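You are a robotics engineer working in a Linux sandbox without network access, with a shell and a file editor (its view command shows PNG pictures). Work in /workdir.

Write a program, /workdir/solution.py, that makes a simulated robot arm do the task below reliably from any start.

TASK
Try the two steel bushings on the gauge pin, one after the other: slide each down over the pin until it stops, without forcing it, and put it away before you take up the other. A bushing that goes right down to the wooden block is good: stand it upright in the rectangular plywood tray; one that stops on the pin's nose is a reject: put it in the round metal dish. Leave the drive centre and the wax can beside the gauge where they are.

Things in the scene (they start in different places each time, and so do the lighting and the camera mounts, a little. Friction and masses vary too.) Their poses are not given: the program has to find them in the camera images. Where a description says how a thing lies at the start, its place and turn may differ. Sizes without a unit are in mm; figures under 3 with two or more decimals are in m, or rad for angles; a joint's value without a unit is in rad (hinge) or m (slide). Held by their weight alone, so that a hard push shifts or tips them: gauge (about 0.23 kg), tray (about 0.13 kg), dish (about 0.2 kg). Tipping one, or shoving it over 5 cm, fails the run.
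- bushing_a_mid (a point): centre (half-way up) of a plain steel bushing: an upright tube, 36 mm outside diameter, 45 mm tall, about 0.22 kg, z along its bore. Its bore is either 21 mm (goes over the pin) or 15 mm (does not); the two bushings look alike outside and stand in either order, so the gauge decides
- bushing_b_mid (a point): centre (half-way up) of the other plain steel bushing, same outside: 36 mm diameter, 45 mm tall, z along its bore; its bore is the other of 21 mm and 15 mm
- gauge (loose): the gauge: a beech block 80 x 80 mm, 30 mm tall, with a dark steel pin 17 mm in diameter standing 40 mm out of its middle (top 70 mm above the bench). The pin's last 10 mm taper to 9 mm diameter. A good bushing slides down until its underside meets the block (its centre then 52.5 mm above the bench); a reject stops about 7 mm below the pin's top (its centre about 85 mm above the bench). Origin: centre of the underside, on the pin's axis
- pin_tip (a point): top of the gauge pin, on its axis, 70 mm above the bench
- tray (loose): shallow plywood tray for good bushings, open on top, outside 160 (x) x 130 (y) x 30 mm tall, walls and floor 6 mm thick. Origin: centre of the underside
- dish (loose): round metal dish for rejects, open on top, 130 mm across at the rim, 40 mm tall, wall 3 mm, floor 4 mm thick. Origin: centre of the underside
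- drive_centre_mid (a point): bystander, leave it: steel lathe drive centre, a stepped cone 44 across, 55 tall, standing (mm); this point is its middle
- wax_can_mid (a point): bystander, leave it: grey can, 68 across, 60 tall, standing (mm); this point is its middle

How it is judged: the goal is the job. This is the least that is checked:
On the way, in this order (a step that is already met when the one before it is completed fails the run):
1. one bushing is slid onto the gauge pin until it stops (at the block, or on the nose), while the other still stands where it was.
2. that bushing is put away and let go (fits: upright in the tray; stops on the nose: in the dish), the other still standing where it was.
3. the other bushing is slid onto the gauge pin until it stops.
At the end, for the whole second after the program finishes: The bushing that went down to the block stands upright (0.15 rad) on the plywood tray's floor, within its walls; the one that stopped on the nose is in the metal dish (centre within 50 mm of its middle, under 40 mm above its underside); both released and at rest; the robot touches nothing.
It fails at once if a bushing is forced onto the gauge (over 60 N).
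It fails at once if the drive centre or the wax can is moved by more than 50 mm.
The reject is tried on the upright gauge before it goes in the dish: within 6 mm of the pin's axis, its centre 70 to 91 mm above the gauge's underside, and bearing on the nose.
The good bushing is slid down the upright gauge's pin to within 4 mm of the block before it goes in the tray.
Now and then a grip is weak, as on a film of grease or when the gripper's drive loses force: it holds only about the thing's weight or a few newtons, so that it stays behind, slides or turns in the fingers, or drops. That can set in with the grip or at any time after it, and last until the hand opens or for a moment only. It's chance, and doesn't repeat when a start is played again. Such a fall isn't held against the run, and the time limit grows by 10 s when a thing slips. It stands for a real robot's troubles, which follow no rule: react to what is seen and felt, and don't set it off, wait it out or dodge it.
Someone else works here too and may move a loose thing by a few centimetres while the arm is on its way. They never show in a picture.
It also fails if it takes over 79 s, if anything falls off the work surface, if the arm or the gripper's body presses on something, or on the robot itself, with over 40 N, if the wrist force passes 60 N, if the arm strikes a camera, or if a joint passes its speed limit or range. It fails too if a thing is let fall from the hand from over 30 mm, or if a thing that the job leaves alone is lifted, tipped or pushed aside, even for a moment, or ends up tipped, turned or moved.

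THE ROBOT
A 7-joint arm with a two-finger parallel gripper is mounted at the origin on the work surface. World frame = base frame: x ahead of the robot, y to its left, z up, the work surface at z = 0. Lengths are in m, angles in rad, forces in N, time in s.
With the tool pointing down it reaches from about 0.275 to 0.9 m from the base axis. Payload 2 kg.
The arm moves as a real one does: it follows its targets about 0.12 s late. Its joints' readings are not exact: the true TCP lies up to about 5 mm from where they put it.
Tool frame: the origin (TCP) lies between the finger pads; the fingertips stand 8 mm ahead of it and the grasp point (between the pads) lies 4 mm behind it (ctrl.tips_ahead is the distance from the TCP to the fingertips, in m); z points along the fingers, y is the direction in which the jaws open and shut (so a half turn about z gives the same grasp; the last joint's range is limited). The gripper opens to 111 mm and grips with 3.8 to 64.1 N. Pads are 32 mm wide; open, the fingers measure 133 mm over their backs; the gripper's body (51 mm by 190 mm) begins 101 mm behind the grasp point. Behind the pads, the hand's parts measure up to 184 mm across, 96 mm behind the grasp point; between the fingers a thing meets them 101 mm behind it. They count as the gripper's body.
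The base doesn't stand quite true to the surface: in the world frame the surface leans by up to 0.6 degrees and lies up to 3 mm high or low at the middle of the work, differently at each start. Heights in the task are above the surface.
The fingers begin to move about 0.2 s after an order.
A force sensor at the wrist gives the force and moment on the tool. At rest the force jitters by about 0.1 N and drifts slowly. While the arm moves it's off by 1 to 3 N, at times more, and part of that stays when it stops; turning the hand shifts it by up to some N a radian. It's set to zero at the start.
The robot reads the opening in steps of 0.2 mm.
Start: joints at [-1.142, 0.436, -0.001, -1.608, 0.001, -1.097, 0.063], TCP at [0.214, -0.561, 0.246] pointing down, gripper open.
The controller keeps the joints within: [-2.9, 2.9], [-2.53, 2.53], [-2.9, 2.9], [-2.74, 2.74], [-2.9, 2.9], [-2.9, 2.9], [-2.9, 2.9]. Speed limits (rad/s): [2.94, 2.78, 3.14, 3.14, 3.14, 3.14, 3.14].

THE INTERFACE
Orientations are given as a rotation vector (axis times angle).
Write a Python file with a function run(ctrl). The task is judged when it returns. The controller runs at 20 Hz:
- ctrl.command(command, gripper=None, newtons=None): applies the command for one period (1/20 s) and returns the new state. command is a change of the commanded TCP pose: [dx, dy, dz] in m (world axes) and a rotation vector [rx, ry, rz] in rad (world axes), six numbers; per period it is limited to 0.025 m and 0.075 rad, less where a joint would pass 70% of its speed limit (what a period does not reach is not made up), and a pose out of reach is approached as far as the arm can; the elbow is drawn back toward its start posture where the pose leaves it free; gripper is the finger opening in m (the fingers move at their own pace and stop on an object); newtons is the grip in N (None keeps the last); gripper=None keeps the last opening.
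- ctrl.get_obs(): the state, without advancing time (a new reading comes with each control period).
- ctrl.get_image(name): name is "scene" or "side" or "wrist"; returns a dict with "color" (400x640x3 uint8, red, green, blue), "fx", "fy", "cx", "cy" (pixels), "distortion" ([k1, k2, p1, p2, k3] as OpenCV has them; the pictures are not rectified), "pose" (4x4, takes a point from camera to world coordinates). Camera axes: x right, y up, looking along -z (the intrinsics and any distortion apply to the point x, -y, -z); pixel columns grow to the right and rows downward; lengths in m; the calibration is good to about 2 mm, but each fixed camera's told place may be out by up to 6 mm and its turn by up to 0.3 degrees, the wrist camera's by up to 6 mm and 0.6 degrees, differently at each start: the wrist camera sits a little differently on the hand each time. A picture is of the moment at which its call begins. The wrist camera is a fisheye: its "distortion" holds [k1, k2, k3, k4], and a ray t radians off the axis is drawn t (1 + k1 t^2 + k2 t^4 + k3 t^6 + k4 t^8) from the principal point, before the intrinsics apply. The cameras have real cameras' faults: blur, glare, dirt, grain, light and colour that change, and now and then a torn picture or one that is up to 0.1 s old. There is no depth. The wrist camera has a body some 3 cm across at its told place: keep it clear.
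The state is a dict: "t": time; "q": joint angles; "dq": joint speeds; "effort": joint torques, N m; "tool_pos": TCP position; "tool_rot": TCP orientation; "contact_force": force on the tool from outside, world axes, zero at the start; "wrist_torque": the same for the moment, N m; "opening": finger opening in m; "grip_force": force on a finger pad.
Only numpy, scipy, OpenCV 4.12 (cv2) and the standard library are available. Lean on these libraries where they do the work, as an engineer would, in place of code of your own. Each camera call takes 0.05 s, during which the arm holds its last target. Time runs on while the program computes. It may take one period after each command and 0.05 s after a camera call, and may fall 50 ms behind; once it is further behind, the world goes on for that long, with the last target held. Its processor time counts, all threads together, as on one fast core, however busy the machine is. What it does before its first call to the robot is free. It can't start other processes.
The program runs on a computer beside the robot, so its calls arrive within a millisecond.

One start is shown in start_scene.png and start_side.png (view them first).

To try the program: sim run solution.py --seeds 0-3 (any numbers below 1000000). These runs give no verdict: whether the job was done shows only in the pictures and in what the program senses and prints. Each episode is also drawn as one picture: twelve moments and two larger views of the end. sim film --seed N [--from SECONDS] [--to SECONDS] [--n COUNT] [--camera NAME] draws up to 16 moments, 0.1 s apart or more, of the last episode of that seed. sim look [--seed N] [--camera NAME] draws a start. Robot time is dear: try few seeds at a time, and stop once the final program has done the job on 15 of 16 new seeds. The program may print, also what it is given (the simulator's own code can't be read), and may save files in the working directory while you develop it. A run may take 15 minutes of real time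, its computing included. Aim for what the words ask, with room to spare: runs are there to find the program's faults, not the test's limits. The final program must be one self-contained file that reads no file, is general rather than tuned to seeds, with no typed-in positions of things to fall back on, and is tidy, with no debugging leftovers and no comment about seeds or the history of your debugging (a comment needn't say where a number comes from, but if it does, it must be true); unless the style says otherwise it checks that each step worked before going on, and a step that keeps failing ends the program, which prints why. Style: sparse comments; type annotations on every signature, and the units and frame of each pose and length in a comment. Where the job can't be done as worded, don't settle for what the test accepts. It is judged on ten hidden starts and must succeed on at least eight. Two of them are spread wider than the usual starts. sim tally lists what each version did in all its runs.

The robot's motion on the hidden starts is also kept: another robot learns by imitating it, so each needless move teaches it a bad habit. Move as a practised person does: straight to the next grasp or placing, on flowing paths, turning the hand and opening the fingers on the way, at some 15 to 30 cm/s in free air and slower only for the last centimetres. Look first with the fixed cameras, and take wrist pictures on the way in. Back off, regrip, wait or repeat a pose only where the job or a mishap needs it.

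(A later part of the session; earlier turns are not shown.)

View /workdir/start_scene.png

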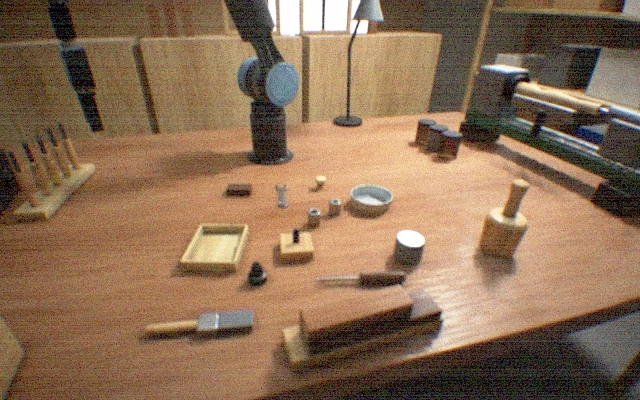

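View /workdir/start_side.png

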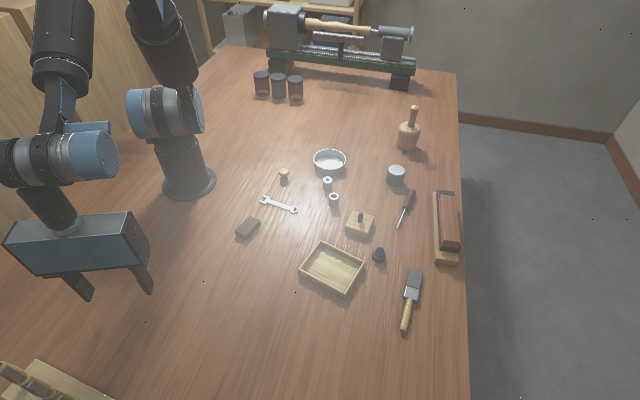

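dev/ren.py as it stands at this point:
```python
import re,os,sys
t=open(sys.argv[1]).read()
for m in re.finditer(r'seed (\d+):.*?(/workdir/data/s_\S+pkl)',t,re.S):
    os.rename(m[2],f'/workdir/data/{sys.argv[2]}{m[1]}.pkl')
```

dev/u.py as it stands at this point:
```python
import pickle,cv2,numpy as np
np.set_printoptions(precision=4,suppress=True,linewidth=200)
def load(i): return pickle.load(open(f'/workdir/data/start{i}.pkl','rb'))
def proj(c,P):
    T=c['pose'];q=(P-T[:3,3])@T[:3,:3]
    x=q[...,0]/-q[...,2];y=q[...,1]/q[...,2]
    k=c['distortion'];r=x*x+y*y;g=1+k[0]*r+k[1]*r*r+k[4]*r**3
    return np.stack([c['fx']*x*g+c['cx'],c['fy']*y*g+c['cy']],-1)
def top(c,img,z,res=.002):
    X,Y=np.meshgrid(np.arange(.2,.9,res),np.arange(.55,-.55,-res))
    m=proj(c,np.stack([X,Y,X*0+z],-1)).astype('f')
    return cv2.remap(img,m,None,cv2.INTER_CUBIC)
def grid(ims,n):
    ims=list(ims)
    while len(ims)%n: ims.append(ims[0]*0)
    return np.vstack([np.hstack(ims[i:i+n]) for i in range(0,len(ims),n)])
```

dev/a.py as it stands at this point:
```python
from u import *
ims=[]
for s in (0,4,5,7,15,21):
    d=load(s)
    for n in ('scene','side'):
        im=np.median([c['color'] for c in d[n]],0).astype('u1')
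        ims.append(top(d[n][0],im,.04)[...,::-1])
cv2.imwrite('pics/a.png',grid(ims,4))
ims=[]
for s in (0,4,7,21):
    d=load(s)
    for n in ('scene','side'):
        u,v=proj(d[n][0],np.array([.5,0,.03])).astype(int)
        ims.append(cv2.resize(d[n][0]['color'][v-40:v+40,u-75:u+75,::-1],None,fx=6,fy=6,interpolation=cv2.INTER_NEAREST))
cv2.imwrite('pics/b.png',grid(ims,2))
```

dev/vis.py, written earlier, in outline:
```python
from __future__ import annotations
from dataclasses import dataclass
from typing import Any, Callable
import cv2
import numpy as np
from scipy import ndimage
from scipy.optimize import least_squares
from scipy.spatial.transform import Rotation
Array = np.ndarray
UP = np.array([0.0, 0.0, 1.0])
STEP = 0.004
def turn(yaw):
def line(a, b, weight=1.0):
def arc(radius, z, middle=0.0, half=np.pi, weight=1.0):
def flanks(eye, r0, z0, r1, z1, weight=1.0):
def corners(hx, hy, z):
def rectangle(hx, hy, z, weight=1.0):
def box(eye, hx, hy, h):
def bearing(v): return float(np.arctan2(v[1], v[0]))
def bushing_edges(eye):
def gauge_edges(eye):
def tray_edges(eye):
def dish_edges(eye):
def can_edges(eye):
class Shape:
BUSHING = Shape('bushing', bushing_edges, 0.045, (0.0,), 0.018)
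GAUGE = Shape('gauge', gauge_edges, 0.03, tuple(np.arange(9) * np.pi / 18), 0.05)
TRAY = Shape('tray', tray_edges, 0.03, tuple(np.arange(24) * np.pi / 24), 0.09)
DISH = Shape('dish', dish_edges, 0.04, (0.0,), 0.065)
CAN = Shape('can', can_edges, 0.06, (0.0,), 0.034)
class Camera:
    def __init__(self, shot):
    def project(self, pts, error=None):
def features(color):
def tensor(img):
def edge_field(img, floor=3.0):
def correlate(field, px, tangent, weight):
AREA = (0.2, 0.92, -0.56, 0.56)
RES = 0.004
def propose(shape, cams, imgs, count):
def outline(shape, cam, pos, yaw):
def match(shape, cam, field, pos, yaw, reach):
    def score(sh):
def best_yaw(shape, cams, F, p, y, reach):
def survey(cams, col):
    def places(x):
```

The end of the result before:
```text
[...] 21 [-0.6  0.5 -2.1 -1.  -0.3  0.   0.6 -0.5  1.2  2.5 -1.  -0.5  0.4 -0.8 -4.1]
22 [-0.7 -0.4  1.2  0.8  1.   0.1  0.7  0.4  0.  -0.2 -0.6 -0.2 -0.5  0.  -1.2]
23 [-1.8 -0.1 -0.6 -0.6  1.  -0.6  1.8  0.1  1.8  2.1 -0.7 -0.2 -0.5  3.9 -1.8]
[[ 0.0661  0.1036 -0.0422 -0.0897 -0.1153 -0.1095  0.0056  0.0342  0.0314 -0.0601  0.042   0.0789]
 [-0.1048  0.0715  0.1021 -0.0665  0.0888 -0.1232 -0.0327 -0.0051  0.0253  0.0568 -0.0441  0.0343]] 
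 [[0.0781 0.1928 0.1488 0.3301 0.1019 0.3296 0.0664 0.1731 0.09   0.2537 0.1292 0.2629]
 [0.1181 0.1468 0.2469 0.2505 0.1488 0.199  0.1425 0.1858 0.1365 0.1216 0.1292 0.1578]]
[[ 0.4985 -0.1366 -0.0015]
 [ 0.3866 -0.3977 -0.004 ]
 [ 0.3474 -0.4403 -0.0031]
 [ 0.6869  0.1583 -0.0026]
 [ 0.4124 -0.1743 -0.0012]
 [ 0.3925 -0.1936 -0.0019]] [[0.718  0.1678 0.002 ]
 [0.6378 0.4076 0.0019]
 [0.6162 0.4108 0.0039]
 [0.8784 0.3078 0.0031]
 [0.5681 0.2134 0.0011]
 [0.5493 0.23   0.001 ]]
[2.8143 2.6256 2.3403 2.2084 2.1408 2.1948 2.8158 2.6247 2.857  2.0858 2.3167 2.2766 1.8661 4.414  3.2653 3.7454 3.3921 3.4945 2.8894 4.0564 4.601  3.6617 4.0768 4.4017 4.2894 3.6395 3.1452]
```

```bash
cd /workdir; cat > dev/e1_tail.py <<'E'
import pickle,time,os
def run(ctrl):
    shots={n:[ctrl.get_image(n) for _ in range(2)] for n in ('scene','side')}
    cams=[Camera(shots[n][0]) for n in ('scene','side')]
    col=[np.mean([c['color'] for c in shots[n]],0).astype('u1') for n in ('scene','side')]
    th,x,fit=survey(cams,col)
    o=ctrl.get_obs(); print('t',o['t'])
    S={'p':o['tool_pos'].copy(),'y':bearing(Rotation.from_rotvec(o['tool_rot']).as_matrix()[:,0])}
    log=[];ims=[]
    def step(p,y,tag,**k):
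        o=ctrl.command(np.r_[p-S['p'],0,0,y-S['y']],**k);S['p']=p.copy();S['y']=y;log.append((tag,p.copy(),o));return o
    def move(p,y,T,tag='',**k):
        p0,y0=S['p'].copy(),S['y'];N=int(T*20)
        for i in range(N):
            u=(i+1)/N;s=u*u*(3-2*u);step(p0+(p-p0)*s,y0+(y-y0)*s,tag,**k)
    def wait(n,tag='',**k):
        for i in range(n): step(S['p'],S['y'],tag,**k)
    def snap(tag):
        wait(6,tag);ims.append((tag,ctrl.get_obs(),{n:ctrl.get_image(n) for n in ('scene','side','wrist')}))
    g=th[0][1];b=th[4][1];Y=np.radians(-80)
    move(b+.13*UP,Y,2.5,gripper=.075);snap('above')
    move(b+.033*UP,Y,1);snap('around')
    wait(12,'close',gripper=0.0,newtons=30);snap('closed')
    move(b+.125*UP,Y,.8,'lift');snap('lifted')
    move(g+.125*UP,Y,1.2,'carry');snap('hover-80')
    for y in (-55,-30):
        move(g+.125*UP,np.radians(y),.6);snap(f'hover{y}')
    move(g+.125*UP,Y,1);wait(8,'tare')
    f0=ctrl.get_obs()['contact_force']
    for i in range(90):
        o=step(S['p']-(.002 if i<5 else .0007)*UP,Y,'down')
        if o['contact_force'][2]-f0[2]>4:break
    snap('contact')
    move(S['p']*(1,1,0)+(g[2]+.125)*UP,Y,1,'up');wait(6,'tare')
    move(S['p']+(.012,0,0),Y,.4);wait(6,'tare')
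    f0=ctrl.get_obs()['contact_force']
    for i in range(90):
        o=step(S['p']-(.002 if i<5 else .0007)*UP,Y,'down2')
        if o['contact_force'][2]-f0[2]>4:break
    snap('contact2')
    name=f'/workdir/data/s_{time.time():.3f}_{os.getpid()}.pkl'
    pickle.dump((shots,[(t[0].name,t[1],t[2]) for t in th],x,log,ims),open(name,'wb'));print(name)
E
cat dev/vis.py dev/e1_tail.py > dev/e1.py; sim run dev/e1.py --seeds 0,4,7 | tee cap.log; python3 dev/ren.py cap.log e1_
cat > dev/a.py <<'E'
from u import *
out=[]
for s in (0,4,7):
    shots,th,x,log,ims=pickle.load(open(f'data/e1_{s}.pkl','rb'))
    for n in ('scene','side'):
      for tag,o,I in ims:
        if tag in('above','lifted','contact2','closed'):continue
        u,v=proj(I[n],o['tool_pos']).astype(int)
        out.append(cv2.resize(I[n]['color'][v-28:v+42,u-32:u+32,::-1],None,fx=5,fy=5,interpolation=cv2.INTER_CUBIC))
cv2.imwrite('pics/a.png',grid(out,5))
E
python3 dev/a.py
```

View /workdir/pics/a.png

```text
seed 0: ran (22.06 s, 0.66 s of it while the program computed)
  peaks (forces smoothed over 0.04 s; joint_speed as a share of its limit): {'wrist_N': 21.34, 'joint_speed': 0.35}
  printed:
    t 0.8583
    /workdir/data/s_1799217669.237_15917.pkl
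seed 4: ran (19.23 s, 0.63 s of it while the program computed)
  peaks (forces smoothed over 0.04 s; joint_speed as a share of its limit): {'wrist_N': 20.87, 'joint_speed': 0.35}
  printed:
    t 0.8333
    /workdir/data/s_1799217664.739_15918.pkl
seed 7: ran (21.73 s, 0.38 s of it while the program computed)
  peaks (forces smoothed over 0.04 s; joint_speed as a share of its limit): {'wrist_N': 18.45, 'joint_speed': 0.35}
  printed:
    t 0.5833
    /workdir/data/s_1799217668.142_15919.pkl
seed 0 drawn, picture: /workdir/pics/film_30_0.png
seed 4 drawn, picture: /workdir/pics/film_30_4.png
seed 7 drawn, picture: /workdir/pics/film_30_7.png
3 run
```

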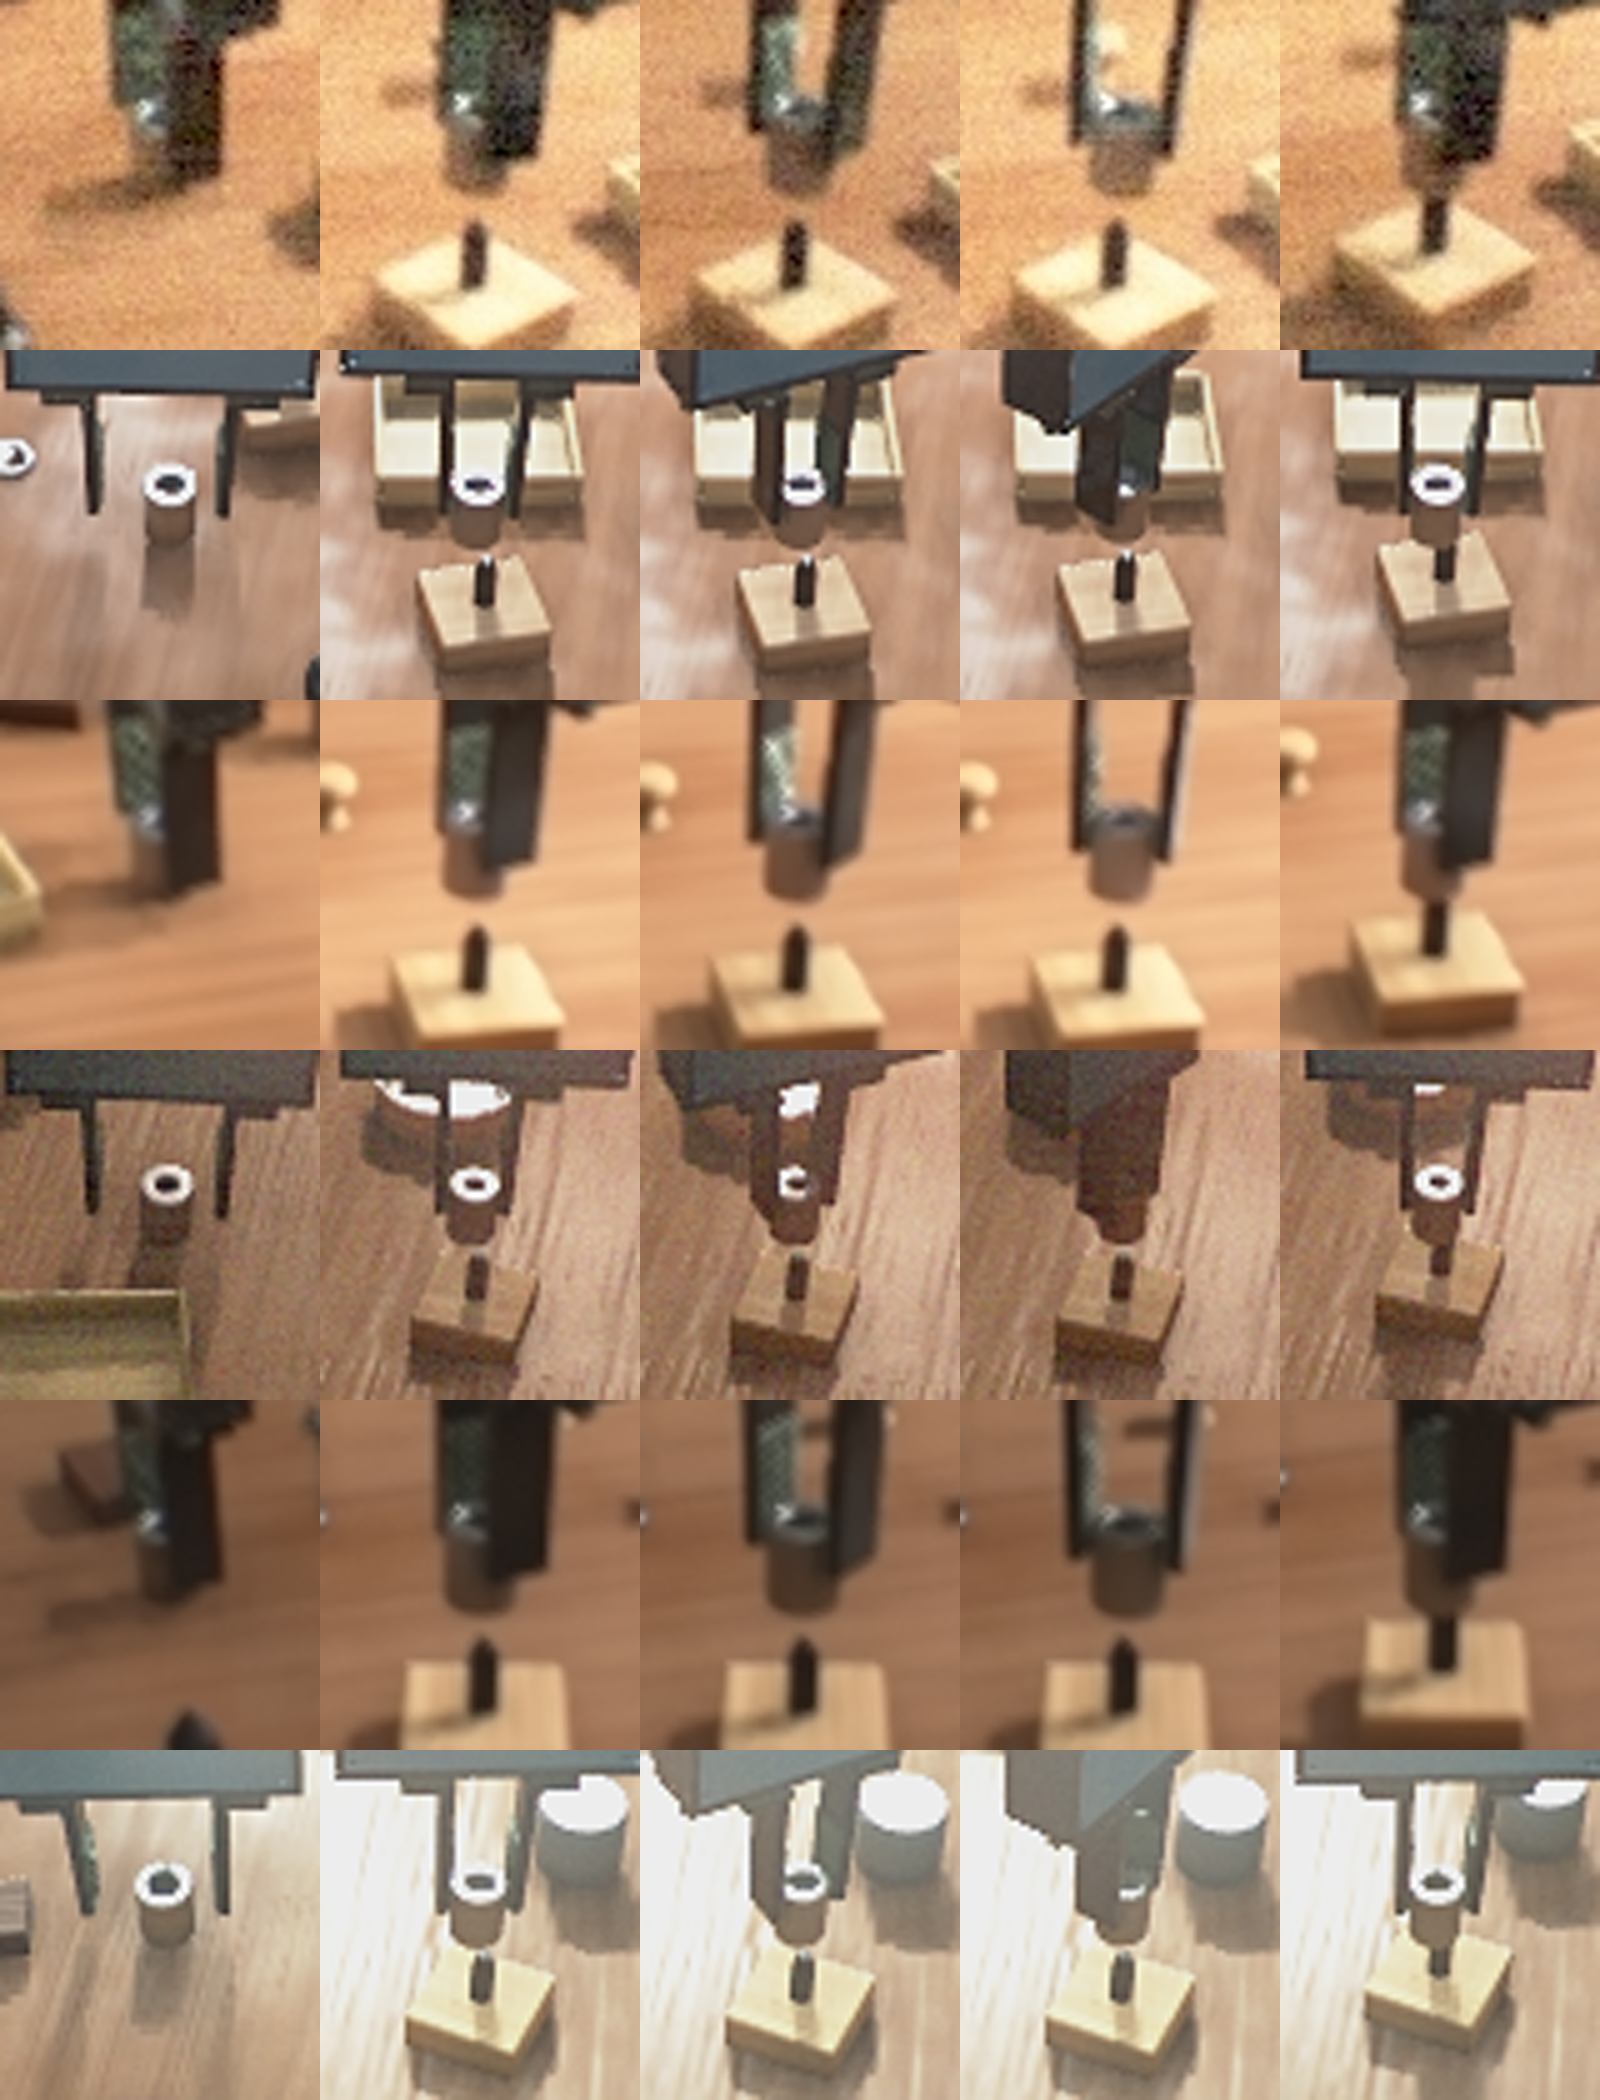

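```bash
cd /workdir; cat > dev/a.py <<'E'
from u import *
for s in (0,4,7):
    shots,th,x,log,ims=pickle.load(open(f'data/e1_{s}.pkl','rb'))
    print(s,th[0],th[4])
    for tag,o,I in ims: print(tag,o['tool_pos'],o['contact_force'].round(2),o['wrist_torque'],round(o['opening'],4),round(o['grip_force'],1))
    for i,(tag,p,o) in enumerate(log):
        nxt=[l[0] for l in log[i:i+5]]
        if (s==0 and tag in('close','lift')) or 'contact' in nxt or 'contact2' in nxt or (s==0 and tag=='down' and i%4==0):
            print(' ',tag,(p*1e3).round(1),((o['tool_pos']-p)*1e3).round(2),o['contact_force'].round(2),o['wrist_torque'],round(o['opening'],4),round(o['grip_force'],1))
E
python3 dev/a.py
```

```text
0 ('gauge', array([0.6011, 0.0872, 0.001 ]), np.float64(0.45285716688991506)) ('bushing', array([ 0.5438, -0.0436,  0.001 ]), 0.0)
above [ 0.5434 -0.0449  0.1316] [-0.14 -0.18 -0.44] [ 0.0014  0.0041 -0.0027] 0.075 0.0
around [ 0.5429 -0.0436  0.0337] [-0.2  -0.03  0.04] [ 0.0032 -0.0032 -0.0022] 0.075 0.0
closed [ 0.5442 -0.0435  0.0346] [-0.92  1.22  6.27] [ 0.2467  0.1719 -0.0041] 0.036 30.0
lifted [ 0.5435 -0.0436  0.1259] [-0.04  0.02 -2.88] [ 0.014  -0.0095  0.0014] 0.036 30.0
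hover-80 [0.6007 0.0873 0.1257] [-0.2   0.09 -2.82] [ 0.0239  0.0059 -0.0013] 0.036 30.0
hover-55 [0.6011 0.0867 0.1263] [-0.53  0.2  -2.51] [ 0.035   0.0091 -0.0016] 0.036 30.0
hover-30 [0.6006 0.0869 0.1258] [-1.09  0.04 -3.12] [0.0005 0.0385 0.0085] 0.036 30.0
contact [0.6017 0.087  0.1047] [-3.75  0.93 15.7 ] [ 0.1105  0.764  -0.0008] 0.036 30.0
contact2 [0.6131 0.0872 0.0653] [-5.2   2.1  20.48] [ 0.3948  1.1582 -0.0202] 0.036 30.0
  close [543.8 -43.6  34. ] [-0.34 -0.01 -0.02] [ 0.05 -0.01 -0.28] [ 0.0043 -0.0067  0.0047] 0.075 0.0
  close [543.8 -43.6  34. ] [-0.24  0.04  0.02] [-0.07  0.23  0.22] [ 0.0167 -0.0047  0.0032] 0.075 0.0
  close [543.8 -43.6  34. ] [-0.15  0.03  0.09] [-0.1   0.3  -0.18] [ 0.0109 -0.0063 -0.0055] 0.075 0.0
  close [543.8 -43.6  34. ] [-0.04 -0.05  0.2 ] [-0.19 -0.24 -0.02] [ 0.0037 -0.0066 -0.0072] 0.075 0.0
  close [543.8 -43.6  34. ] [ 0.06 -0.12  0.31] [-0.06 -0.08 -0.  ] [ 0.0007 -0.0086 -0.0002] 0.0687 0.0
  close [543.8 -43.6  34. ] [ 0.16 -0.15  0.42] [ 0.12 -0.04  0.02] [ 0.0041 -0.0032  0.0015] 0.0571 0.0
  close [543.8 -43.6  34. ] [ 0.65 -0.1   0.58] [2.11 0.35 0.1 ] [ 0.0138 -0.2555  0.0014] 0.0436 0.1
  close [543.8 -43.6  34. ] [ 0.54 -0.04  0.64] [-0.58  0.28 -2.38] [ 0.0487  0.1434 -0.0016] 0.036 30.0
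  close [543.8 -43.6  34. ] [0.42 0.03 0.64] [-0.02 -0.12 -2.56] [0.0025 0.0112 0.0021] 0.036 30.0
  close [543.8 -43.6  34. ] [0.37 0.04 0.62] [ 0.35  0.12 -0.72] [ 0.047  -0.0989  0.0019] 0.036 30.0
  close [543.8 -43.6  34. ] [0.38 0.04 0.61] [-0.25  0.74  0.6 ] [0.0906 0.0455 0.0001] 0.036 30.0
  close [543.8 -43.6  34. ] [0.37 0.04 0.6 ] [-0.35  0.79  2.08] [ 0.1353  0.0497 -0.0045] 0.036 30.0
  lift [543.8 -43.6  35.1] [ 0.39  0.03 -0.47] [-0.89  1.04  6.05] [ 0.2141  0.1589 -0.0086] 0.036 30.0
  lift [543.8 -43.6  38. ] [ 0.37  0.02 -3.36] [0.08 0.81 3.25] [ 0.1582 -0.0697 -0.0068] 0.036 30.0
  lift [543.8 -43.6  42.5] [-0.01  0.02 -7.71] [ 0.21 -0.04 -3.81] [ 0.0232 -0.0448  0.0026] 0.036 30.0
  lift [543.8 -43.6  48.4] [ -1.36   0.05 -12.33] [-0.93 -0.19 -4.2 ] [0.028  0.013  0.0047] 0.036 30.0
  lift [543.8 -43.6  55.4] [ -2.44   0.02 -16.07] [-1.2  -0.62 -4.52] [0.0228 0.0436 0.0012] 0.036 30.0
  lift [543.8 -43.6  63.1] [ -2.59  -0.04 -18.42] [-0.5   0.1  -4.27] [0.0177 0.0236 0.0013] 0.036 30.0
  lift [543.8 -43.6  71.4] [ -1.99  -0.09 -19.42] [ 0.87  0.33 -3.69] [ 0.0357 -0.0088  0.0053] 0.036 30.0
  lift [543.8 -43.6  80. ] [ -1.11  -0.12 -19.4 ] [ 0.85  0.17 -2.75] [ 0.0255 -0.0288  0.0049] 0.036 30.0
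  lift [543.8 -43.6  88.6] [ -0.36  -0.12 -18.83] [-0.14 -0.11 -2.7 ] [ 0.0243 -0.0203 -0.0017] 0.036 30.0
  lift [543.8 -43.6  96.9] [  0.1   -0.09 -17.96] [ 0.39 -0.53 -3.  ] [ 0.0269 -0.0189  0.0072] 0.036 30.0
  lift [543.8 -43.6 104.7] [  0.33  -0.09 -16.76] [ 0.28 -0.02 -2.01] [ 0.0304 -0.0098  0.003 ] 0.036 30.0
  lift [543.8 -43.6 111.6] [  0.48  -0.08 -15.13] [-0.6   0.51 -2.05] [0.024  0.0017 0.0013] 0.036 30.0
  lift [543.8 -43.6 117.5] [  0.61  -0.08 -12.97] [-0.41 -0.15 -2.3 ] [0.0194 0.0037 0.0003] 0.036 30.0
  lift [543.8 -43.6 122.1] [  0.73  -0.07 -10.24] [-0.05 -0.22 -2.04] [ 0.014   0.0012 -0.0017] 0.036 30.0
  lift [543.8 -43.6 125. ] [ 0.88 -0.07 -6.97] [-0.2   0.13 -1.72] [0.0214 0.0061 0.0004] 0.036 30.0
  lift [543.8 -43.6 126. ] [ 0.98 -0.07 -3.27] [-0.25  0.6  -1.66] [0.0272 0.0058 0.0029] 0.036 30.0
  down [601.1  87.2 124. ] [ 0.28 -0.05  1.65] [ 0.22  0.19 -2.5 ] [ 0.0254 -0.0197  0.001 ] 0.036 30.0
  down [601.1  87.2 116. ] [ 0.41 -0.    5.99] [ 0.42 -0.14 -1.95] [ 0.0209 -0.0323 -0.0035] 0.036 30.0
  down [601.1  87.2 113.2] [-0.51 -0.1   1.2 ] [ 0.09  0.06 -2.81] [ 0.0257 -0.0009  0.0068] 0.036 30.0
  down [601.1  87.2 110.4] [ 0.04 -0.03  1.75] [-0.14  0.06 -2.61] [ 0.011  -0.0107  0.0004] 0.036 30.0
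  down [601.1  87.2 107.6] [-0.03 -0.01  1.68] [-0.26  0.13 -2.65] [ 0.0206 -0.0019  0.0007] 0.036 30.0
  down [601.1  87.2 105.5] [-0.08 -0.04  1.52] [ 0.02 -0.12 -2.66] [ 0.0178 -0.0112  0.001 ] 0.036 30.0
  down [601.1  87.2 104.8] [-0.08 -0.04  1.51] [ 0.22  0.05 -2.83] [ 0.0207 -0.0159 -0.0054] 0.036 30.0
  down [601.1  87.2 104.1] [-0.08 -0.03  1.51] [-0.18  0.04 -2.57] [ 0.0264 -0.015   0.0026] 0.036 30.0
  down [601.1  87.2 103.4] [-0.03 -0.1   1.81] [-2.2   0.61  8.75] [ 0.1216  0.3887 -0.0007] 0.036 30.0
  contact [601.1  87.2 103.4] [ 0.05 -0.14  1.65] [-3.16  0.95 12.41] [ 0.1552  0.6321 -0.0024] 0.036 30.0
  contact [601.1  87.2 103.4] [ 0.3  -0.16  1.58] [-3.52  0.72 12.37] [ 0.0939  0.5943 -0.0065] 0.036 30.0
  contact [601.1  87.2 103.4] [ 0.48 -0.19  1.5 ] [-3.27  0.82 12.62] [ 0.0823  0.6162 -0.012 ] 0.036 30.0
  contact [601.1  87.2 103.4] [ 0.51 -0.2   1.43] [-3.3   0.98 13.63] [ 0.1015  0.6371 -0.0008] 0.036 30.0
  contact [601.1  87.2 103.4] [ 0.53 -0.21  1.37] [-3.59  1.   14.73] [ 0.1032  0.7    -0.0064] 0.036 30.0
  contact [601.1  87.2 103.4] [ 0.55 -0.22  1.32] [-3.75  0.93 15.7 ] [ 0.1105  0.764  -0.0008] 0.036 30.0
  down2 [613.1  87.2  65.6] [-0.05 -0.    1.52] [-0.34  0.31 -2.44] [ 0.0728  0.1321 -0.0023] 0.036 30.0
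  down2 [613.1  87.2  64.9] [-0.06 -0.01  1.51] [-0.67  0.48 -2.46] [ 0.0592  0.1362 -0.0034] 0.036 30.0
  down2 [613.1  87.2  64.2] [-0.06  0.    1.52] [-0.39  0.42 -2.45] [0.0654 0.1361 0.0028] 0.036 30.0
  down2 [613.1  87.2  63.5] [-0.07 -0.04  1.86] [-4.32  2.07 18.53] [ 0.3266  0.9119 -0.0228] 0.036 30.0
  contact2 [613.1  87.2  63.5] [-0.06 -0.05  1.83] [-5.29  2.31 20.36] [ 0.4028  1.1695 -0.0243] 0.036 30.0
  contact2 [613.1  87.2  63.5] [-0.05 -0.04  1.83] [-5.42  2.35 20.47] [ 0.3992  1.1589 -0.0225] 0.036 30.0
  contact2 [613.1  87.2  63.5] [-0.06 -0.05  1.82] [-5.18  2.09 20.38] [ 0.3994  1.1625 -0.0251] 0.036 30.0
  contact2 [613.1  87.2  63.5] [-0.06 -0.05  1.83] [-5.11  2.17 20.32] [ 0.4017  1.1644 -0.0253] 0.036 30.0
  contact2 [613.1  87.2  63.5] [-0.07 -0.05  1.82] [-5.17  2.05 20.42] [ 0.4043  1.156  -0.022 ] 0.036 30.0
  contact2 [613.1  87.2  63.5] [-0.06 -0.05  1.83] [-5.2   2.1  20.48] [ 0.3948  1.1582 -0.0202] 0.036 30.0
4 ('gauge', array([0.5822, 0.1323, 0.0001]), np.float64(-0.12)) ('bushing', array([ 0.5529, -0.0798,  0.0011]), 0.0)
above [ 0.5527 -0.0815  0.1324] [ 0.6   0.06 -0.01] [ 0.0029 -0.0193 -0.0037] 0.075 0.0
around [ 0.5523 -0.0802  0.0345] [ 0.29  0.52 -0.21] [ 0.0172 -0.01   -0.0061] 0.075 0.0
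closed [ 0.5534 -0.0803  0.0353] [-0.3   1.34  3.93] [ 0.1529  0.0959 -0.002 ] 0.035 30.0
lifted [ 0.5529 -0.0802  0.1267] [ 0.33  0.26 -2.27] [ 0.0256 -0.023  -0.0153] 0.035 30.0
hover-80 [0.582  0.1318 0.1255] [ 0.32 -0.19 -1.83] [-0.0001 -0.0143  0.0016] 0.035 30.0
hover-55 [0.5823 0.1311 0.126 ] [-0.03  0.41 -2.13] [ 0.0224 -0.0025  0.0001] 0.035 30.0
hover-30 [0.5819 0.1315 0.1257] [ 0.22  0.14 -1.76] [0.0073 0.0065 0.0052] 0.035 30.0
contact [0.5827 0.1317 0.1044] [-3.86  0.62 18.24] [ 0.054   0.8926 -0.0136] 0.035 30.0
contact2 [0.5948 0.1315 0.104 ] [-2.68 -0.03 14.24] [-0.1005  0.9111 -0.0113] 0.035 30.0
  down [582.2 132.3 104.6] [ 0.13 -0.46  2.23] [-0.08  0.76 -1.68] [ 0.0288 -0.0071 -0.0098] 0.035 30.0
  down [582.2 132.3 103.9] [ 0.14 -0.46  2.22] [ 0.13  0.3  -1.81] [ 0.0303 -0.0059 -0.0002] 0.035 30.0
  down [582.2 132.3 103.2] [ 0.14 -0.47  2.22] [ 0.    0.26 -1.77] [ 0.0155 -0.0047 -0.0082] 0.035 30.0
  down [582.2 132.3 102.5] [ 0.15 -0.47  2.29] [-0.87  0.5   5.79] [ 0.0335  0.2374 -0.0005] 0.035 30.0
  contact [582.2 132.3 102.5] [ 0.22 -0.58  2.08] [-2.4  0.9 13.6] [ 0.1385  0.5326 -0.0086] 0.035 30.0
  contact [582.2 132.3 102.5] [ 0.27 -0.6   2.03] [-3.25  1.   15.01] [ 0.1109  0.753  -0.0136] 0.035 30.0
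  contact [582.2 132.3 102.5] [ 0.32 -0.6   2.  ] [-3.56  0.7  16.02] [ 0.0902  0.8199 -0.0182] 0.035 30.0
  contact [582.2 132.3 102.5] [ 0.37 -0.6   1.97] [-3.96  0.57 17.  ] [ 0.066   0.9136 -0.0092] 0.035 30.0
  contact [582.2 132.3 102.5] [ 0.46 -0.6   1.94] [-3.67  0.68 17.38] [ 0.0613  0.8928 -0.0184] 0.035 30.0
  contact [582.2 132.3 102.5] [ 0.53 -0.6   1.92] [-3.86  0.62 18.24] [ 0.054   0.8926 -0.0136] 0.035 30.0
  down2 [594.2 132.3 103.9] [ 0.14 -0.46  2.21] [ 0.05  0.41 -1.82] [ 0.0324 -0.0062 -0.0055] 0.035 30.0
  down2 [594.2 132.3 103.2] [ 0.14 -0.46  2.21] [ 0.13  0.34 -1.46] [ 0.0199 -0.0064 -0.001 ] 0.035 30.0
  down2 [594.2 132.3 102.5] [ 0.14 -0.47  2.23] [-0.22  0.02  0.81] [-0.0321  0.0409 -0.0026] 0.035 30.0
  down2 [594.2 132.3 101.8] [ 0.31 -0.63  2.56] [-0.55 -0.03  8.05] [-0.0419  0.3291 -0.0027] 0.035 30.0
  contact2 [594.2 132.3 101.8] [ 0.43 -0.75  2.34] [-1.58  0.37 12.16] [-0.0483  0.5904 -0.0146] 0.035 30.0
  contact2 [594.2 132.3 101.8] [ 0.5  -0.84  2.21] [-1.98  0.41 13.68] [-0.0385  0.7185 -0.0121] 0.035 30.0
  contact2 [594.2 132.3 101.8] [ 0.51 -0.85  2.18] [-2.16  0.05 13.72] [-0.0497  0.7911 -0.0057] 0.035 30.0
  contact2 [594.2 132.3 101.8] [ 0.54 -0.83  2.18] [-2.26  0.21 14.05] [-0.079   0.8209 -0.0064] 0.035 30.0
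  contact2 [594.2 132.3 101.8] [ 0.55 -0.83  2.17] [-2.34  0.08 14.32] [-0.0932  0.8791 -0.0073] 0.035 30.0
  contact2 [594.2 132.3 101.8] [ 0.56 -0.84  2.16] [-2.68 -0.03 14.24] [-0.1005  0.9111 -0.0113] 0.035 30.0
7 ('gauge', array([0.6479, 0.0072, 0.0008]), np.float64(1.292091363121334)) ('bushing', array([ 0.4576, -0.1544, -0.0004]), 0.0)
above [ 0.4572 -0.1553  0.1299] [-0.09 -0.49  0.2 ] [-0.0069 -0.0054 -0.005 ] 0.075 0.0
around [ 0.4569 -0.1542  0.0324] [-0.1   0.23  0.46] [ 0.0028 -0.0164  0.0032] 0.075 0.0
closed [ 0.4581 -0.1545  0.0331] [-0.91  1.07  7.  ] [ 0.1961  0.1268 -0.0121] 0.036 30.0
lifted [ 0.4573 -0.1543  0.1243] [-0.05 -0.16 -2.6 ] [ 0.0209 -0.0078  0.0006] 0.036 30.0
hover-80 [0.6474 0.007  0.1255] [-0.06 -0.49 -2.45] [-0.0064 -0.0094  0.0009] 0.036 30.0
hover-55 [0.6475 0.0066 0.1265] [-0.29  0.01 -2.69] [ 0.0192 -0.0017  0.0041] 0.036 30.0
hover-30 [0.6473 0.0069 0.1254] [-0.48  0.15 -2.49] [0.0163 0.012  0.0036] 0.036 30.0
contact [0.6478 0.0071 0.1028] [ 0.57 -0.21 -2.11] [-0.0235 -0.1694 -0.0027] 0.036 30.0
contact2 [0.6598 0.0071 0.0656] [-4.36  2.24 17.58] [ 0.472   0.9206 -0.0103] 0.036 30.0
  down [647.9   7.2 105.3] [-0.07 -0.03  1.53] [ 0.08 -0.51 -2.5 ] [ 0.0118 -0.0087 -0.0006] 0.036 30.0
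  down [647.9   7.2 104.6] [-0.07 -0.03  1.51] [-0.06 -0.22 -2.57] [ 0.0245 -0.0111 -0.0021] 0.036 30.0
  down [647.9   7.2 103.9] [-0.05 -0.04  1.53] [-0.04 -0.43 -0.79] [0.0316 0.0096 0.001 ] 0.036 30.0
  down [647.9   7.2 103.2] [ 0.03 -0.08  1.7 ] [-0.41 -0.01  1.65] [ 0.0566  0.1105 -0.0011] 0.036 30.0
  contact [647.9   7.2 103.2] [ 0.36 -0.11  1.09] [ 0.64 -0.33 -1.83] [-0.0218 -0.1692  0.    ] 0.036 30.0
  contact [647.9   7.2 103.2] [ 0.41 -0.1   0.46] [ 0.68 -0.37 -2.33] [-0.029  -0.2021 -0.0032] 0.036 30.0
  contact [647.9   7.2 103.2] [ 0.17 -0.09  0.02] [ 0.14 -0.45 -2.38] [-0.0247 -0.1418  0.0057] 0.036 30.0
  contact [647.9   7.2 103.2] [ 0.02 -0.08 -0.16] [ 0.41 -0.31 -2.34] [-0.0152 -0.155  -0.005 ] 0.036 30.0
  contact [647.9   7.2 103.2] [-0.03 -0.07 -0.27] [ 0.5  -0.32 -2.14] [-0.0159 -0.1622  0.0039] 0.036 30.0
  contact [647.9   7.2 103.2] [-0.07 -0.07 -0.37] [ 0.57 -0.21 -2.11] [-0.0235 -0.1694 -0.0027] 0.036 30.0
  down2 [659.9   7.2  66.1] [-0.06 -0.03  1.52] [-0.74  0.52 -2.61] [ 0.0584  0.1198 -0.0016] 0.036 30.0
  down2 [659.9   7.2  65.4] [-0.06 -0.04  1.52] [-0.57  0.58 -2.62] [ 0.0613  0.1202 -0.0032] 0.036 30.0
  down2 [659.9   7.2  64.7] [-0.06 -0.03  1.52] [-0.64  0.09 -2.51] [ 0.0549  0.1176 -0.0059] 0.036 30.0
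  down2 [659.9   7.2  64. ] [-0.07 -0.06  1.68] [-3.02  0.92  8.93] [ 0.2147  0.5498 -0.0146] 0.036 30.0
  contact2 [659.9   7.2  64. ] [-0.07 -0.09  1.59] [-4.37  2.41 17.91] [ 0.4736  0.9129 -0.0221] 0.036 30.0
  contact2 [659.9   7.2  64. ] [-0.06 -0.09  1.6 ] [-4.64  2.4  17.65] [ 0.4678  0.9311 -0.0257] 0.036 30.0
  contact2 [659.9   7.2  64. ] [-0.07 -0.09  1.59] [-4.66  2.33 17.64] [ 0.4747  0.9329 -0.0242] 0.036 30.0
  contact2 [659.9   7.2  64. ] [-0.06 -0.09  1.59] [-4.52  2.4  17.45] [ 0.4698  0.9311 -0.0172] 0.036 30.0
  contact2 [659.9   7.2  64. ] [-0.06 -0.09  1.59] [-4.61  2.54 17.49] [ 0.4747  0.9306 -0.0158] 0.036 30.0
  contact2 [659.9   7.2  64. ] [-0.06 -0.09  1.59] [-4.36  2.24 17.58] [ 0.472   0.9206 -0.0103] 0.036 30.0
```

```bash
cd /workdir; cat > dev/a.py <<'E'
from u import *
from scipy.spatial.transform import Rotation as R
shots,th,x,log,ims=pickle.load(open(f'data/e1_0.pkl','rb'))
out=[]
for tag,o,I in ims:
  if tag in('above','hover-55','hover-30'):
    for n in ('scene','side'):
        u,v=proj(I[n],o['tool_pos']).astype(int)
        im=cv2.resize(I[n]['color'][v-85:v+25,u-55:u+55,::-1],None,fx=6,fy=6,interpolation=cv2.INTER_CUBIC)
        r=R.from_rotvec(o['tool_rot']).as_matrix();w=o['opening']/2
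        for lo,hi in (((-.016,w,-.09),(.016,w+.008,.008)),((-.016,-w-.008,-.09),(.016,-w,.008)),((-.0255,-.095,-.18),(.0255,.095,-.105))):
            import itertools
            c=np.array(list(itertools.product(*zip(lo,hi))))
            p=(proj(I[n],c@r.T+o['tool_pos'])-(u-55,v-85)+.5)*6
            for i in range(8):
                for j in (1,2,4):
                    if not i&j: cv2.line(im,tuple(p[i].astype(int)),tuple(p[i|j].astype(int)),(0,255,0))
        out.append(im)
cv2.imwrite('pics/a.png',grid(out[::2]+out[1::2],3))
E
python3 dev/a.py
```

View /workdir/pics/a.png

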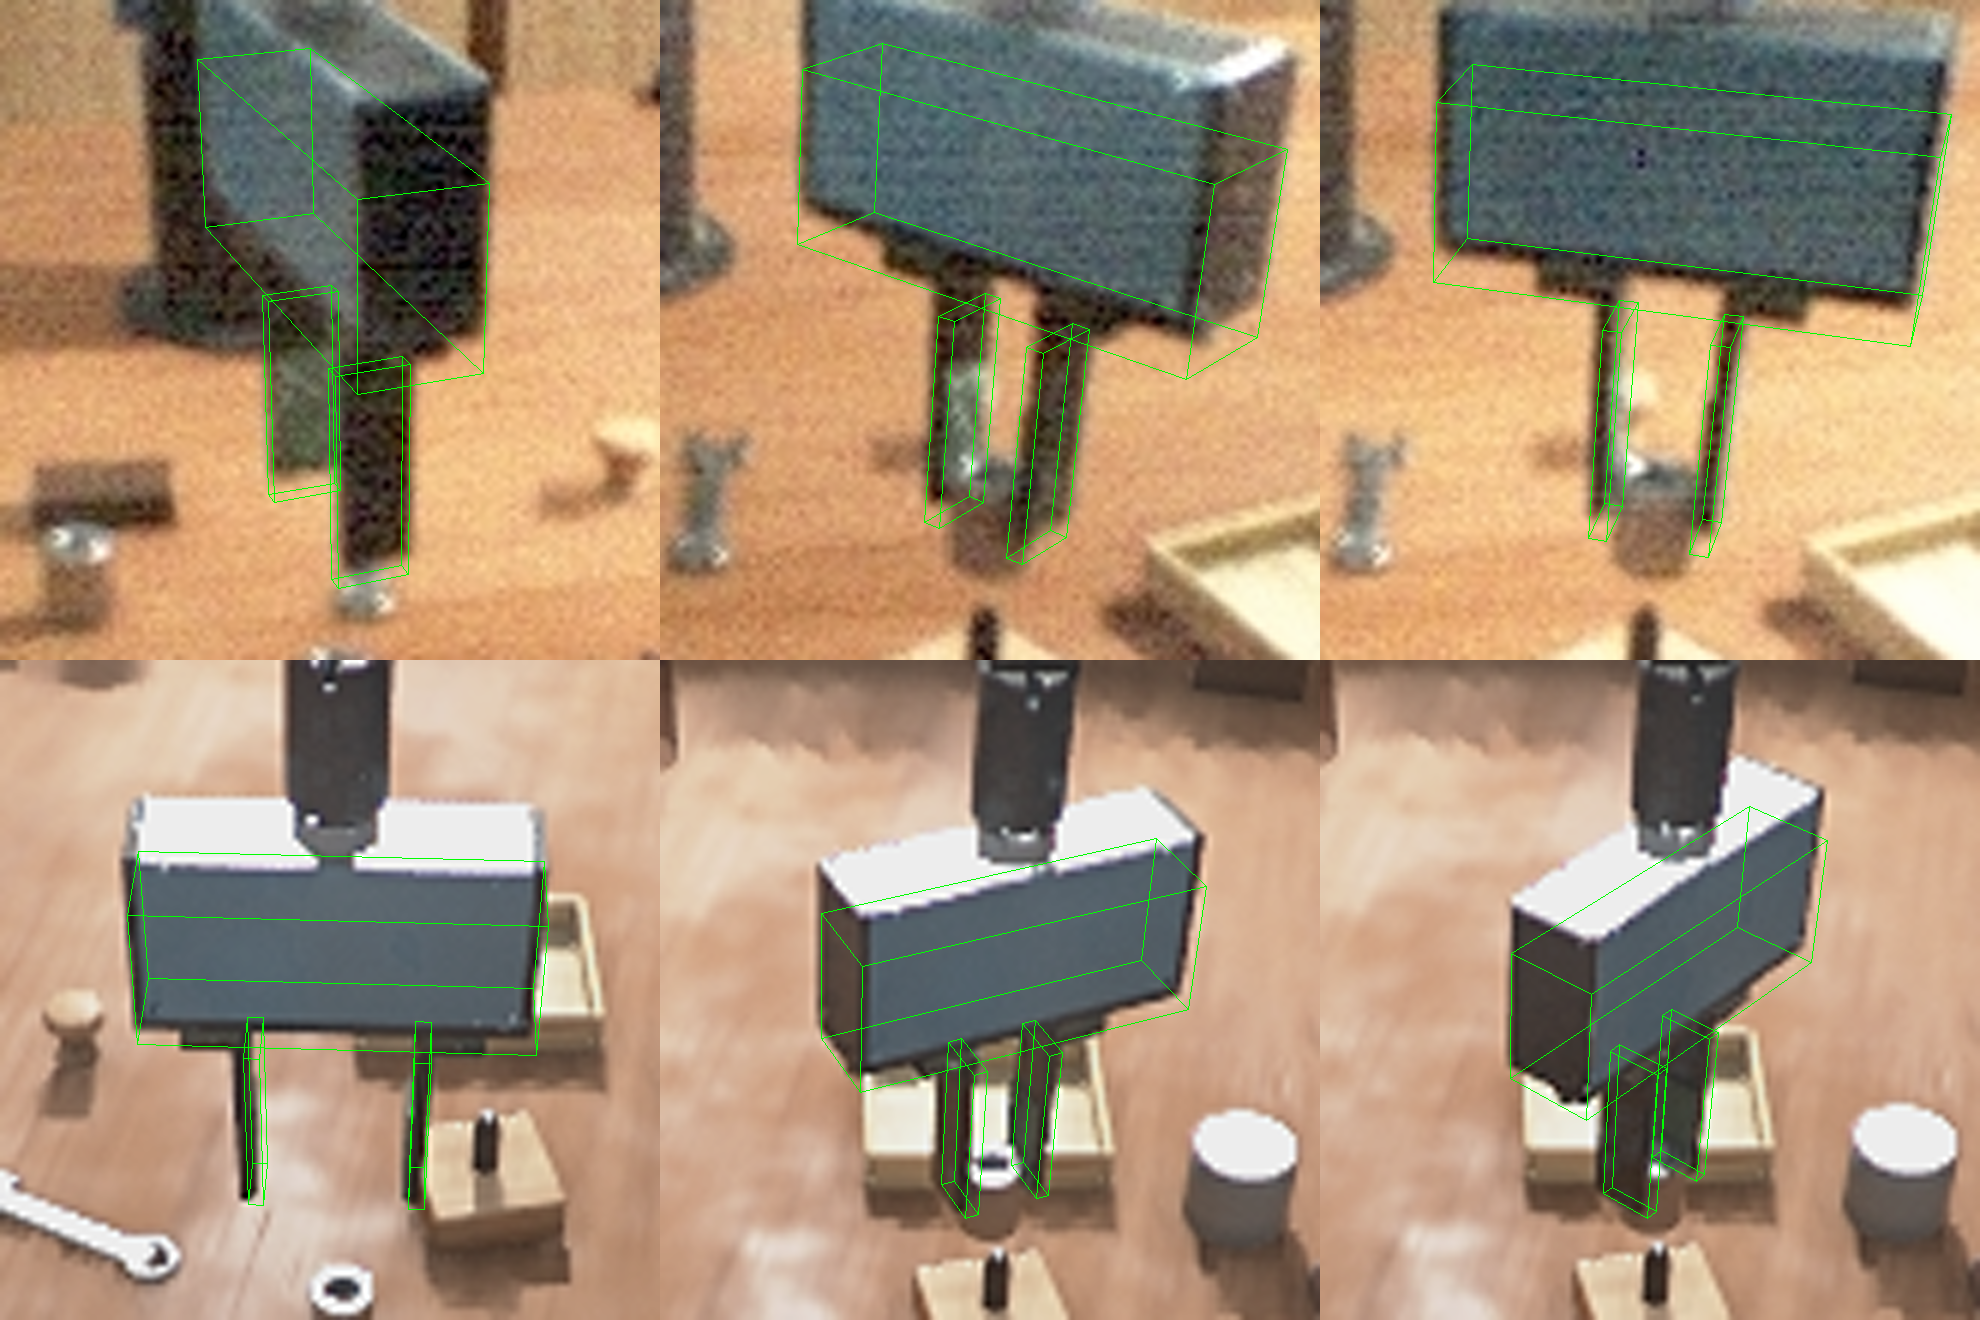

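```bash
cd /workdir; cat > dev/t3.py <<'E'
from u import *
from vis import *
out=[]
for s in range(24):
    d=load(s)
    cams=[Camera(d[n][0]) for n in ('scene','side')]
    col=[np.mean([c['color'] for c in d[n]],0).astype('u1') for n in ('scene','side')]
    th,x,fit=survey(cams,col)
    xs,ys=np.arange(.25,.75,.002),np.arange(.3,-.3,-.002)
    fg=[]
    for c in col:
        diff=features(c)-features(cv2.medianBlur(c,41))
        m=np.linalg.norm(diff,axis=2); 
        fg.append(np.clip(m/ (np.median(m[150:280,200:420])*2+10)-.5,0,1))
    H=[]
    for z in (.018,.028):
        g=np.dstack([*np.meshgrid(xs,ys),np.full((len(ys),len(xs)),z)])
        H.append(np.minimum(*[cv2.remap(f,c.project(g).astype('f'),None,cv2.INTER_LINEAR) for f,c in zip(fg,cams)]))
    im=cv2.cvtColor((H[1]*255).astype('u1'),cv2.COLOR_GRAY2BGR)
    for t in th[4:]:
        p=(int((t[1][0]-.25)/.002),int((.3-t[1][1])/.002));cv2.circle(im,p,9,(0,255,0));cv2.circle(im,p,25,(0,0,255))
    out.append(im)
cv2.imwrite('pics/a.png',grid(out,6))
E
OMP_NUM_THREADS=1 python3 dev/t3.py
```

View /workdir/pics/a.png

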